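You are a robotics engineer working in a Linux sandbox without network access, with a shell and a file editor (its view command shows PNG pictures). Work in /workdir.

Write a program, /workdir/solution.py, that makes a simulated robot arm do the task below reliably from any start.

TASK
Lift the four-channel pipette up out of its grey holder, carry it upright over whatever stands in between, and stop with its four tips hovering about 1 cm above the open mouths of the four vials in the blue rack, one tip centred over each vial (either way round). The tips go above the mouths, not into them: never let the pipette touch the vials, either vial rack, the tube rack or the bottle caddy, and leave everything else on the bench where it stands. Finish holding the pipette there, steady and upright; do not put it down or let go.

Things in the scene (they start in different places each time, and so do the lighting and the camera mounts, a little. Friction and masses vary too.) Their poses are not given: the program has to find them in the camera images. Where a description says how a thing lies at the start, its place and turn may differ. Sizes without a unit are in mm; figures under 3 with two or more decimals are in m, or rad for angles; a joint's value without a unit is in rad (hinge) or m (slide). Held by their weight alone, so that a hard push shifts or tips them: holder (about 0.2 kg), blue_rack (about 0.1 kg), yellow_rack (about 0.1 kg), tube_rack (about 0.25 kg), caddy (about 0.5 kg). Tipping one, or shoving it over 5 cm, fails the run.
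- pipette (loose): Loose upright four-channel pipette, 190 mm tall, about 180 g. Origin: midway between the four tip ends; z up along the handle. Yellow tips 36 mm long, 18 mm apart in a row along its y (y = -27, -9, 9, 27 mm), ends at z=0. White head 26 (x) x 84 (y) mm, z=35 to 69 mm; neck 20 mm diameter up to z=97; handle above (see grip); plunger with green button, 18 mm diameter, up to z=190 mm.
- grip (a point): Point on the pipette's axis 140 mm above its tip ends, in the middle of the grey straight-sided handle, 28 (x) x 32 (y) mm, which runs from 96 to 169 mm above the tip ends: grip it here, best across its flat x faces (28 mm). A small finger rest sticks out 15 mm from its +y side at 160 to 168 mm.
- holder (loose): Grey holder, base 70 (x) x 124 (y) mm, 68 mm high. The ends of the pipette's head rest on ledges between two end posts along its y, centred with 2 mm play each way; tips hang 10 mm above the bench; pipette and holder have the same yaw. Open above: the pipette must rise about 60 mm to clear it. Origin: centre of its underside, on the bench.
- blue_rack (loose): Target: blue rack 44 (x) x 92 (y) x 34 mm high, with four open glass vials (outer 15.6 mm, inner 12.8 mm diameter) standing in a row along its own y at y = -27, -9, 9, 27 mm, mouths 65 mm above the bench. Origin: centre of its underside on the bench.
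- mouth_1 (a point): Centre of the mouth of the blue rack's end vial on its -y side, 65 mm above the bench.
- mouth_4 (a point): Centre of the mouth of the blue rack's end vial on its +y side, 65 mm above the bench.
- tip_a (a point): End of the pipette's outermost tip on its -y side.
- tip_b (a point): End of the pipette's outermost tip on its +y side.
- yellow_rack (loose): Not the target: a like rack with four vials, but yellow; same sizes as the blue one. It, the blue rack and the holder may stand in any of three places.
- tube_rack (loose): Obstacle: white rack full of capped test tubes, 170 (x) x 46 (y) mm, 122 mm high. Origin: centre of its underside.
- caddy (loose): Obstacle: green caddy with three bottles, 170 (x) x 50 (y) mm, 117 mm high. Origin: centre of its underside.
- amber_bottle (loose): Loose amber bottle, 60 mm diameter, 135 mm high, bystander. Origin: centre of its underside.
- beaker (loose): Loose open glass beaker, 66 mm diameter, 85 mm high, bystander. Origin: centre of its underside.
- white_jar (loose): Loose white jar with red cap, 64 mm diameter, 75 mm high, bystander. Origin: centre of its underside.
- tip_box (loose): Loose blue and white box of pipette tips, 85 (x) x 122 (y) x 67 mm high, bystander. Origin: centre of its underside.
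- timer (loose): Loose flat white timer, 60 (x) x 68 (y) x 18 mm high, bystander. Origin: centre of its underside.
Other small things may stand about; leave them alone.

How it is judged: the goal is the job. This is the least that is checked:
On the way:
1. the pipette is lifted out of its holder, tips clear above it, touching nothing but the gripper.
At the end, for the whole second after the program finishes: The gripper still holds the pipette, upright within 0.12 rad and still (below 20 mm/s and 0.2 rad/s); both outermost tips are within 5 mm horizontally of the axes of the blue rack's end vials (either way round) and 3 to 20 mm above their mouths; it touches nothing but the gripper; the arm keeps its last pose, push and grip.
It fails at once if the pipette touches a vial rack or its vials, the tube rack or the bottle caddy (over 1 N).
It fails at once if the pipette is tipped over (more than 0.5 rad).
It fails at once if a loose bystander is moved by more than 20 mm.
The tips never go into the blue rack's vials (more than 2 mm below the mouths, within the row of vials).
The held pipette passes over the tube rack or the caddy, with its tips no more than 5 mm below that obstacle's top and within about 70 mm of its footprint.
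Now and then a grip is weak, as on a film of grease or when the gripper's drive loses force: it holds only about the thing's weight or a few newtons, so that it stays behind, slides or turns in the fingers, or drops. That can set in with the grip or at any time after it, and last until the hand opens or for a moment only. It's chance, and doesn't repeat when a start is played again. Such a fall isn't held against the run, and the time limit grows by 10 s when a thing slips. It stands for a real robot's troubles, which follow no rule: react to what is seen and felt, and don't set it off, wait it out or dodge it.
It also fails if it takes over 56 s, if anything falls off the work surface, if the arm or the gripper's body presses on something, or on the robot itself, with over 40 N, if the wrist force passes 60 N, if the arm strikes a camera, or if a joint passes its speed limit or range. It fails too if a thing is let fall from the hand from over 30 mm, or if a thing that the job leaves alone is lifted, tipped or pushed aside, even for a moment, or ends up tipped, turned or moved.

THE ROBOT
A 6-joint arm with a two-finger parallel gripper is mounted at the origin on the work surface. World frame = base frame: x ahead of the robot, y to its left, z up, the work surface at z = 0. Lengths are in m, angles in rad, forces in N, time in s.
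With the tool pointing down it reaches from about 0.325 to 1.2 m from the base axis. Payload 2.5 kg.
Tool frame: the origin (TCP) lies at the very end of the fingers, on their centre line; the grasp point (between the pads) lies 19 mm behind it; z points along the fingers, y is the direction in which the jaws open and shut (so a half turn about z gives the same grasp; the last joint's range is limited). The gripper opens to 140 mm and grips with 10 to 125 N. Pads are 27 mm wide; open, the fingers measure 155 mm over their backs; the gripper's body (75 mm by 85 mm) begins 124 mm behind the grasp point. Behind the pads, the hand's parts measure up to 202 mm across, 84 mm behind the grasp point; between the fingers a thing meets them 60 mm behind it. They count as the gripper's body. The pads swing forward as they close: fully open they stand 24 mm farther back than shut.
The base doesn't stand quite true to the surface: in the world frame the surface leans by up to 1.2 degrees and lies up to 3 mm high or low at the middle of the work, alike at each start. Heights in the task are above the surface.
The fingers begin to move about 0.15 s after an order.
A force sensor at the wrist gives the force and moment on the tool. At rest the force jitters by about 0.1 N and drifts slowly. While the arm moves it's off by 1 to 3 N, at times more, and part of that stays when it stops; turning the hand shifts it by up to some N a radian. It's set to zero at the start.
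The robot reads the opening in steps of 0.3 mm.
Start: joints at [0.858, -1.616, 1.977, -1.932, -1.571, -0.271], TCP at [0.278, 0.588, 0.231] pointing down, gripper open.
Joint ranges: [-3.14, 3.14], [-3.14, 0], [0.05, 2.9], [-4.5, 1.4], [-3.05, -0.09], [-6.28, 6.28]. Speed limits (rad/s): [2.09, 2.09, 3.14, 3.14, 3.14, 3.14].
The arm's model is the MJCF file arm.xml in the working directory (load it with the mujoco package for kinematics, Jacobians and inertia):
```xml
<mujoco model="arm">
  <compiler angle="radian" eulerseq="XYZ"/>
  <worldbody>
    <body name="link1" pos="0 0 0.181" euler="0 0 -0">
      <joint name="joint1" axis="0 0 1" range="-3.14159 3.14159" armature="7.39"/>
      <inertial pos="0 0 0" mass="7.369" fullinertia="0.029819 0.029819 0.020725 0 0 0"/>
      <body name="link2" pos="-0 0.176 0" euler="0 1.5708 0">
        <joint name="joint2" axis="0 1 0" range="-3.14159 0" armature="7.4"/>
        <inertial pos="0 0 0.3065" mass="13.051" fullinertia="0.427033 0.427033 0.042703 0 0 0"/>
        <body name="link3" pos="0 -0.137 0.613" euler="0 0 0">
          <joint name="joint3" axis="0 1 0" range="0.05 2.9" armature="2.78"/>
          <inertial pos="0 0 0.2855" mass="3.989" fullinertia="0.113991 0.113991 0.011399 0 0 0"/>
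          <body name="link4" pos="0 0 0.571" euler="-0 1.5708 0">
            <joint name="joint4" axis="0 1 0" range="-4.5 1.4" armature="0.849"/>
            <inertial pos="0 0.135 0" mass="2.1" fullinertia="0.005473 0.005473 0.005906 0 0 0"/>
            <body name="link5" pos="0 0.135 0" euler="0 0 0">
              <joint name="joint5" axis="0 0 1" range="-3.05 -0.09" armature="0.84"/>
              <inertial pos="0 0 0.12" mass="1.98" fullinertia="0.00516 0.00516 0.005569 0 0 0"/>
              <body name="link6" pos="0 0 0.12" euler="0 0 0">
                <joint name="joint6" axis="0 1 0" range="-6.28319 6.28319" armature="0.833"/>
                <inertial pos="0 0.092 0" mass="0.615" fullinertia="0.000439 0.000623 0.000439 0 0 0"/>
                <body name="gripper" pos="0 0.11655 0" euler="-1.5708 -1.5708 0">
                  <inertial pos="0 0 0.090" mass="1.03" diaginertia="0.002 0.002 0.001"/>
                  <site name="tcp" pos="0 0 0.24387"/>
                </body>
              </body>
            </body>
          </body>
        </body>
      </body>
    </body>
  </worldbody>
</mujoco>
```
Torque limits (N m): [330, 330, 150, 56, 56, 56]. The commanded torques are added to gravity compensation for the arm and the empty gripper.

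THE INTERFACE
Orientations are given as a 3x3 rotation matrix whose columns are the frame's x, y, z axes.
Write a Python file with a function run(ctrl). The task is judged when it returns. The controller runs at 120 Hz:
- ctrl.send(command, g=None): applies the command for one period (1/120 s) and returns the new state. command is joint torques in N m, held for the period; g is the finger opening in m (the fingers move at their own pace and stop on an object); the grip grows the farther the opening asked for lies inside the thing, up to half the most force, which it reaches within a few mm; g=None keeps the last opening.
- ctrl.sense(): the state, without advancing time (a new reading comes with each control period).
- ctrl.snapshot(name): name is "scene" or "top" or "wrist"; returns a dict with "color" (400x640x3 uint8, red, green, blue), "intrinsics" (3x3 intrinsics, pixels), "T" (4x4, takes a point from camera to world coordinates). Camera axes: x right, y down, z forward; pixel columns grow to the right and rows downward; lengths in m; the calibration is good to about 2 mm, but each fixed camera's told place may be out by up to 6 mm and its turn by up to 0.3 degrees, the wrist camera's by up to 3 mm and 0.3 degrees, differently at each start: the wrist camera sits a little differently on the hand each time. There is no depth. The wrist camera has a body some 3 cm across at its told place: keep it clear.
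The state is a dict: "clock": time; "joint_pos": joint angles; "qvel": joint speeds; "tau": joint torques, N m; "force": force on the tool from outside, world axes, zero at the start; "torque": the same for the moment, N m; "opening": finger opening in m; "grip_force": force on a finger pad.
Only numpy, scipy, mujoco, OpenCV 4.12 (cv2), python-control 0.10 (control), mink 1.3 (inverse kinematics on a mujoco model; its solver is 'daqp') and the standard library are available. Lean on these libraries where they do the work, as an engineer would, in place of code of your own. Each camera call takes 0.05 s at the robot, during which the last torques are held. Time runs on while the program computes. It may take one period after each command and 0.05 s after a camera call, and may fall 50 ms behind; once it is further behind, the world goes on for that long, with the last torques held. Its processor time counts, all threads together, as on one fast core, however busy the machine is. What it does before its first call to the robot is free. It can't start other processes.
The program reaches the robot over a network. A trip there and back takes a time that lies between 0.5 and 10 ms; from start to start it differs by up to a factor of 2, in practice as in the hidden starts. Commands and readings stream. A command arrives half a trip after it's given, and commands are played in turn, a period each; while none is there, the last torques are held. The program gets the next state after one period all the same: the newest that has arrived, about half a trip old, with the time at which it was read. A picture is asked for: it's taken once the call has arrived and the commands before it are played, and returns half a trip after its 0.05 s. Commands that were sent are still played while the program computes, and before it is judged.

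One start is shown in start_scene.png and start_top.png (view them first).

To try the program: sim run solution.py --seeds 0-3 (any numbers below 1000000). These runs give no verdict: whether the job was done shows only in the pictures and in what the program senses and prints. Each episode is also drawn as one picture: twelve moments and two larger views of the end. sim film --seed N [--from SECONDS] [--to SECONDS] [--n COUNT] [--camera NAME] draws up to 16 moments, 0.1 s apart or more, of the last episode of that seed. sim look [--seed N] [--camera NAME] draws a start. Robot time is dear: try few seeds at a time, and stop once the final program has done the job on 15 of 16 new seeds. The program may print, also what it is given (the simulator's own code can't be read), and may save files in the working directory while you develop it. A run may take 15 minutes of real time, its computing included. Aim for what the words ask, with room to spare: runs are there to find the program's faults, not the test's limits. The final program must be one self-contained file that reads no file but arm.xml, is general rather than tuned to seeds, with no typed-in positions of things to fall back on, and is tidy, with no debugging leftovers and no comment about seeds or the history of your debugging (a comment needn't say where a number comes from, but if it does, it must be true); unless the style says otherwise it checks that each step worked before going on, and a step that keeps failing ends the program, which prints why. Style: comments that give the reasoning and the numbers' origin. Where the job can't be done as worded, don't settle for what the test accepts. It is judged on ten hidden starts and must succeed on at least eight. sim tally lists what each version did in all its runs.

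View /workdir/start_scene.png

View /workdir/start_top.png

```bash
cd /workdir; ls -la; cat arm.xml; sim --help; sim run --help; sim look --help; sim film --help; nproc; python -V
```

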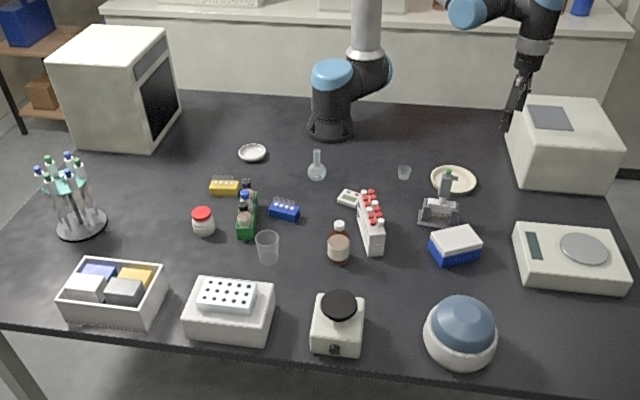

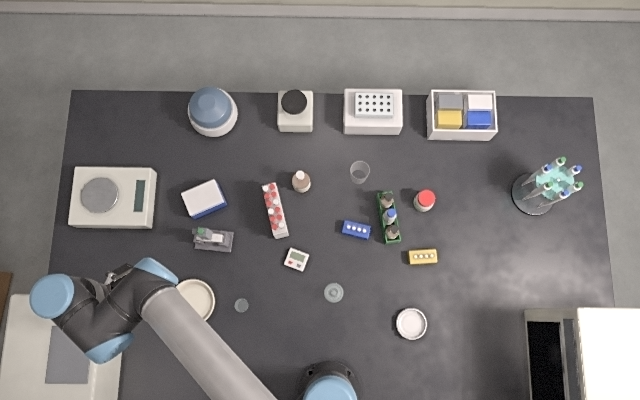

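```text
total 672
drwxr-xr-x  3 agent agent   4096 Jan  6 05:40 .
drwxr-xr-x 23 root  root    4096 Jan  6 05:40 ..
-rw-r--r--  1 agent agent   1916 Jan  1  1970 arm.xml
drwxr-xr-x  2 agent agent   4096 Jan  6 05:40 pics
-rw-r--r--  1 agent agent 355407 Jan  1  1970 start_scene.png
-rw-r--r--  1 agent agent 312681 Jan  1  1970 start_top.png
<mujoco model="arm">
  <compiler angle="radian" eulerseq="XYZ"/>
  <worldbody>
    <body name="link1" pos="0 0 0.181" euler="0 0 -0">
      <joint name="joint1" axis="0 0 1" range="-3.14159 3.14159" armature="7.39"/>
      <inertial pos="0 0 0" mass="7.369" fullinertia="0.029819 0.029819 0.020725 0 0 0"/>
      <body name="link2" pos="-0 0.176 0" euler="0 1.5708 0">
        <joint name="joint2" axis="0 1 0" range="-3.14159 0" armature="7.4"/>
        <inertial pos="0 0 0.3065" mass="13.051" fullinertia="0.427033 0.427033 0.042703 0 0 0"/>
        <body name="link3" pos="0 -0.137 0.613" euler="0 0 0">
          <joint name="joint3" axis="0 1 0" range="0.05 2.9" armature="2.78"/>
          <inertial pos="0 0 0.2855" mass="3.989" fullinertia="0.113991 0.113991 0.011399 0 0 0"/>
          <body name="link4" pos="0 0 0.571" euler="-0 1.5708 0">
            <joint name="joint4" axis="0 1 0" range="-4.5 1.4" armature="0.849"/>
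            <inertial pos="0 0.135 0" mass="2.1" fullinertia="0.005473 0.005473 0.005906 0 0 0"/>
            <body name="link5" pos="0 0.135 0" euler="0 0 0">
              <joint name="joint5" axis="0 0 1" range="-3.05 -0.09" armature="0.84"/>
              <inertial pos="0 0 0.12" mass="1.98" fullinertia="0.00516 0.00516 0.005569 0 0 0"/>
              <body name="link6" pos="0 0 0.12" euler="0 0 0">
                <joint name="joint6" axis="0 1 0" range="-6.28319 6.28319" armature="0.833"/>
                <inertial pos="0 0.092 0" mass="0.615" fullinertia="0.000439 0.000623 0.000439 0 0 0"/>
                <body name="gripper" pos="0 0.11655 0" euler="-1.5708 -1.5708 0">
                  <inertial pos="0 0 0.090" mass="1.03" diaginertia="0.002 0.002 0.001"/>
                  <site name="tcp" pos="0 0 0.24387"/>
                </body>
              </body>
            </body>
          </body>
        </body>
      </body>
    </body>
  </worldbody>
</mujoco>usage: sim [-h] {run,look,film,tally} ...

positional arguments:
  {run,look,film,tally}

options:
  -h, --help            show this help message and exit
usage: sim run [-h] [--seeds SEEDS] [--film] program

positional arguments:
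  program

options:
  -h, --help     show this help message and exit
  --seeds SEEDS
  --film
usage: sim look [-h] [--seed SEED] [--camera CAMERA]

options:
  -h, --help       show this help message and exit
  --seed SEED
  --camera CAMERA
usage: sim film [-h] [--seed SEED] [--from START] [--to STOP] [--n N]
                [--camera CAMERA]

options:
  -h, --help       show this help message and exit
  --seed SEED
  --from START
  --to STOP
  --n N
  --camera CAMERA
4
Python 3.13.15
```

```bash
cd /workdir; for s in 1 2 3 4 5 6; do sim look --seed $s --camera top; done; sim look --seed 1 --camera wrist; sim look --seed 1; ls pics; sim tally
```

```text
picture: /workdir/pics/look_1.png
picture: /workdir/pics/look_2.png
picture: /workdir/pics/look_3.png
picture: /workdir/pics/look_4.png
picture: /workdir/pics/look_5.png
picture: /workdir/pics/look_6.png
picture: /workdir/pics/look_7.png
picture: /workdir/pics/look_8.png
look_1.png
look_2.png
look_3.png
look_4.png
look_5.png
look_6.png
look_7.png
look_8.png
no runs yet
```

```bash
cd /workdir; python -c "
import cv2,numpy as np
im=[cv2.imread(f'pics/look_{i}.png') for i in range(1,9)]
print([i.shape for i in im])
cv2.imwrite('m.png',np.vstack([np.hstack(im[i:i+2]) for i in range(0,8,2)]))"
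```

View /workdir/m.png

```text
[(400, 640, 3), (400, 640, 3), (400, 640, 3), (400, 640, 3), (400, 640, 3), (400, 640, 3), (400, 640, 3), (400, 640, 3)]
```

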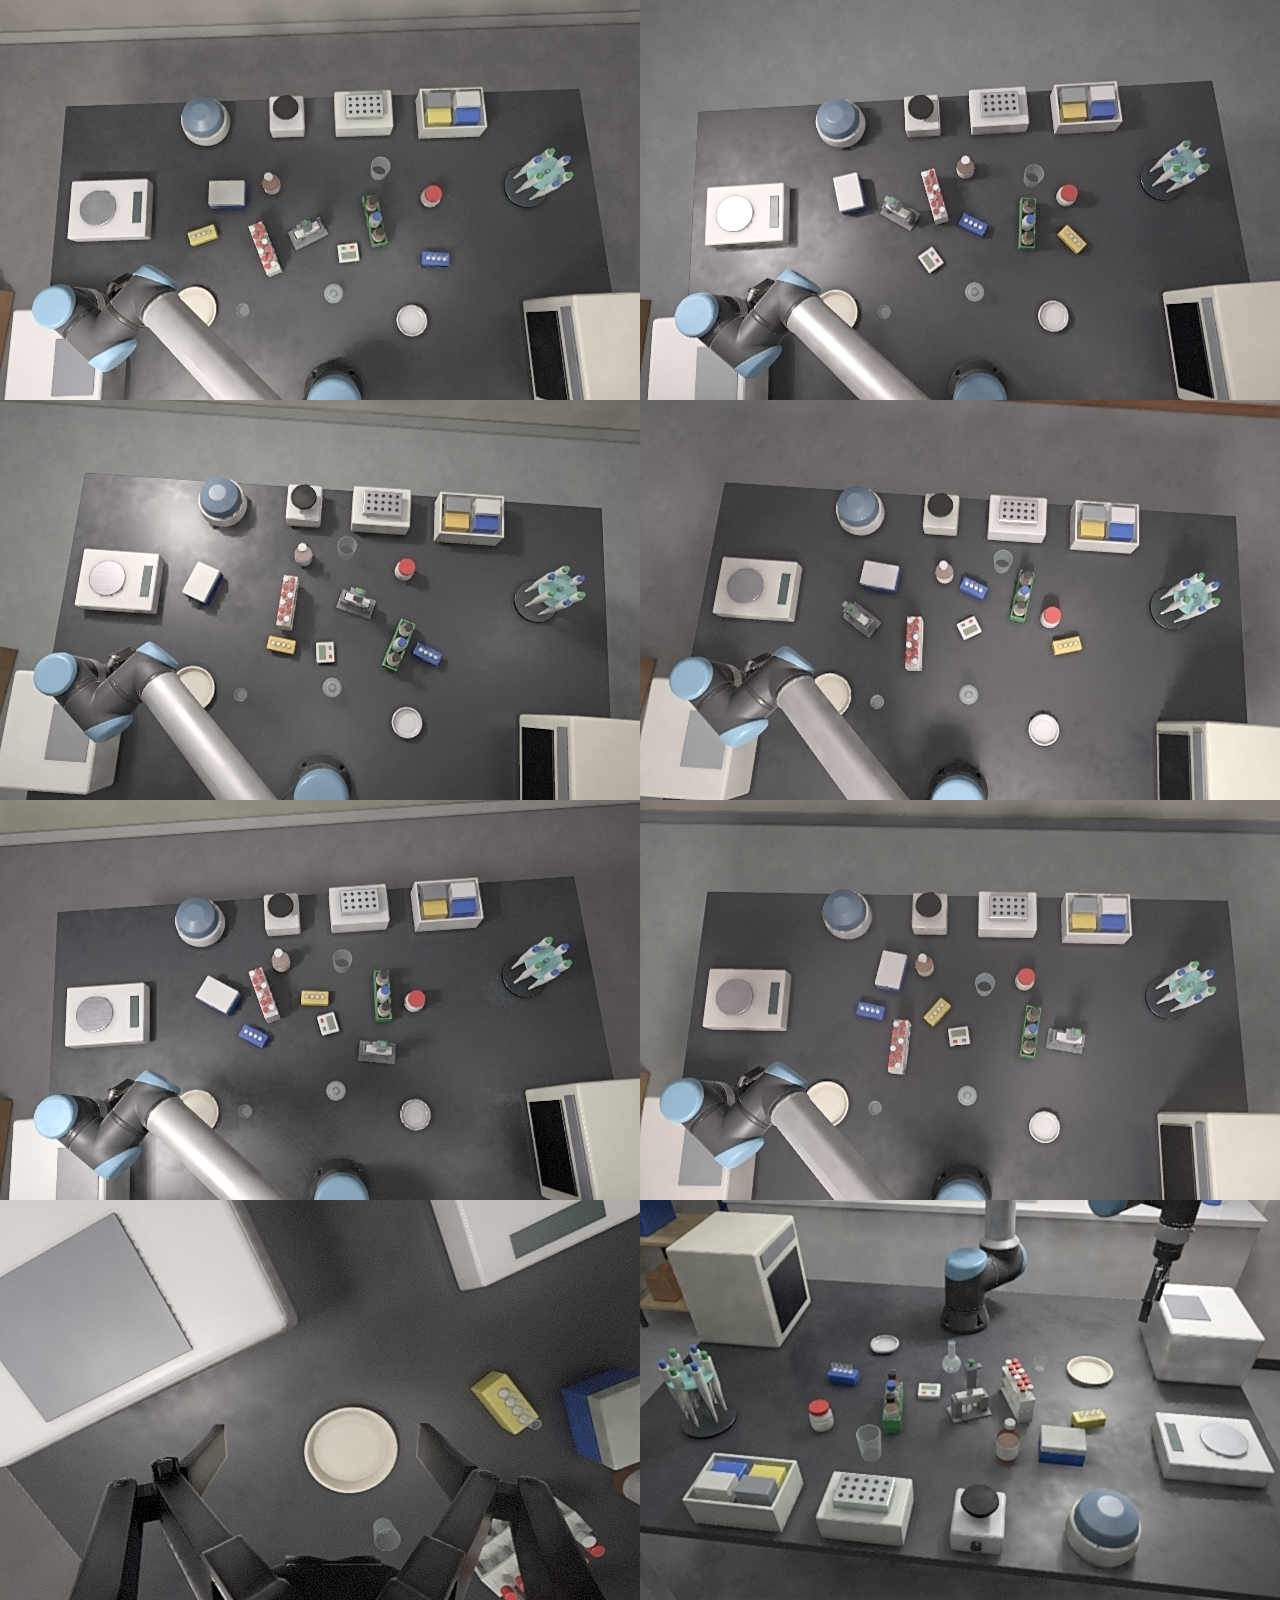

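```bash
cd /workdir; mkdir -p d; cat > p0.py <<'E'
import numpy as np, pickle, time, os
def run(ctrl):
    s=ctrl.sense(); print(s)
    o={n:ctrl.snapshot(n) for n in('top','scene','wrist')}
    o['s']=ctrl.sense(); print(o['s'])
    k=len([f for f in os.listdir('d') if f.startswith('s')])
    pickle.dump(o,open(f'd/s{time.time_ns()}.pkl','wb'))
    np.set_printoptions(precision=4,suppress=True)
    for n in('top','scene','wrist'): print(n,list(o[n]),o[n]['intrinsics'],o[n]['T'])
E
sim run p0.py --seeds 0-1; ls d pics
```

```text
seed 0: ran (1.47 s)
  peaks (forces smoothed over 0.04 s; joint_speed as a share of its limit): {'wrist_N': 0.43, 'joint_speed': 0.0}
  printed:
    {'clock': 0.0, 'joint_pos': array([ 0.85797312, -1.61595369,  1.97836336, -1.93159724, -1.57079925,
           -0.27107806]), 'qvel': array([ 8.24263197e-04, -4.76579861e-04, -1.66439389e-03, -6.91192845e-04,
           -1.37183852e-03, -5.38773710e-05]), 'tau': array([-3.16001503e-01, -3.98455623e+01, -4.47372452e+01, -4.29013925e+00,
           -1.48034320e-02,  8.34473307e-03]), 'force': array([0., 0., 0.]), 'torque': array([-5.32105513e-05, -7.48689456e-04,  4.52890038e-04]), 'grip_force': 0.0, 'opening': 0.14013}
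    {'clock': 0.1667, 'joint_pos': array([ 0.85800595, -1.61591533,  1.97832722, -1.93158211, -1.57079599,
           -0.2709988 ]), 'qvel': array([ 0.00013758,  0.00257783, -0.00117977, -0.00091269,  0.0009346 ,
           -0.00016719]), 'tau': array([-3.50952463e-01, -3.98651384e+01, -4.47420043e+01, -4.24153408e+00,
            1.46151823e-03, -2.16821684e-03]), 'force': array([0.12171125, 0.05332737, 0.0826087 ]), 'torque': array([0.00570257, 0.00559814, 0.00465973]), 'grip_force': 0.0, 'opening': 0.14013}
    top ['color', 'intrinsics', 'T'] [[498.1026   0.     325.5877]
     [  0.     498.1026 206.286 ]
     [  0.       0.       1.    ]] [[-0.0197 -0.9771  0.2117  0.2481]
     [-0.9998  0.0196 -0.0025  0.0019]
     [-0.0017 -0.2117 -0.9773  1.6761]
     [ 0.      0.      0.      1.    ]]
    scene ['color', 'intrinsics', 'T'] [[489.3539   0.     311.7111]
     [  0.     489.3539 196.9284]
     [  0.       0.       1.    ]] [[-0.1472  0.6497 -0.7458  1.6398]
     [ 0.9891  0.1023 -0.1061  0.1672]
     [ 0.0074 -0.7533 -0.6576  1.0432]
     [ 0.      0.      0.      1.    ]]
    wrist ['color', 'intrinsics', 'T'] [[292.8406   0.     312.8455]
     [  0.     292.8406 195.3411]
     [  0.       0.       1.    ]] [[ 0.9035 -0.4144 -0.1091  0.3065]
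     [-0.4285 -0.8743 -0.2279  0.666 ]
     [-0.0009  0.2526 -0.9676  0.455 ]
     [ 0.      0.      0.      1.    ]]
seed 1: ran (1.47 s)
  peaks (forces smoothed over 0.04 s; joint_speed as a share of its limit): {'wrist_N': 0.43, 'joint_speed': 0.0}
  printed:
    {'clock': 0.0, 'joint_pos': array([ 0.85800952, -1.61592033,  1.9783126 , -1.93163347, -1.57078896,
           -0.27098178]), 'qvel': array([-3.09056228e-04,  3.22331294e-04, -1.42267639e-03, -7.73169505e-05,
            1.78183569e-03,  1.37611148e-03]), 'tau': array([-3.11451025e-01, -3.98730791e+01, -4.47268594e+01, -4.28702295e+00,
            8.38479377e-03,  1.94921609e-02]), 'force': array([0., 0., 0.]), 'torque': array([0.00867774, 0.00578482, 0.00326987]), 'grip_force': 0.0, 'opening': 0.14013}
    {'clock': 0.1667, 'joint_pos': array([ 0.85799699, -1.61592171,  1.97830515, -1.93167872, -1.57080943,
           -0.2709767 ]), 'qvel': array([ 1.03577696e-03,  7.62058147e-04, -8.18943155e-05,  5.42689089e-04,
            6.32297629e-04, -8.46183873e-04]), 'tau': array([-3.63613192e-01, -3.99105888e+01, -4.47727146e+01, -4.28225250e+00,
            2.08623229e-03, -2.50094441e-03]), 'force': array([-0.0184733 ,  0.18438703, -0.00858867]), 'torque': array([-0.00515707, -0.00966772, -0.0005069 ]), 'grip_force': 0.0, 'opening': 0.14013}
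    top ['color', 'intrinsics', 'T'] [[498.1026   0.     325.5877]
     [  0.     498.1026 206.286 ]
     [  0.       0.       1.    ]] [[-0.0338 -0.9756  0.2169  0.2308]
     [-0.9994  0.035   0.0016  0.0125]
     [-0.0091 -0.2167 -0.9762  1.6972]
     [ 0.      0.      0.      1.    ]]
    scene ['color', 'intrinsics', 'T'] [[489.3539   0.     311.7111]
     [  0.     489.3539 196.9284]
     [  0.       0.       1.    ]] [[-0.1211  0.6416 -0.7574  1.6423]
     [ 0.9926  0.0845 -0.0872  0.1458]
     [ 0.008  -0.7624 -0.6471  1.0048]
     [ 0.      0.      0.      1.    ]]
    wrist ['color', 'intrinsics', 'T'] [[292.8406   0.     312.8455]
     [  0.     292.8406 195.3411]
     [  0.       0.       1.    ]] [[ 0.9035 -0.4144 -0.1091  0.3065]
     [-0.4285 -0.8743 -0.2279  0.666 ]
     [-0.0009  0.2526 -0.9676  0.455 ]
     [ 0.      0.      0.      1.    ]]
2 run
d:
s1799215676992705332.pkl
s1799215677751676735.pkl

pics:
look_1.png
look_2.png
look_3.png
look_4.png
look_5.png
look_6.png
look_7.png
look_8.png
```

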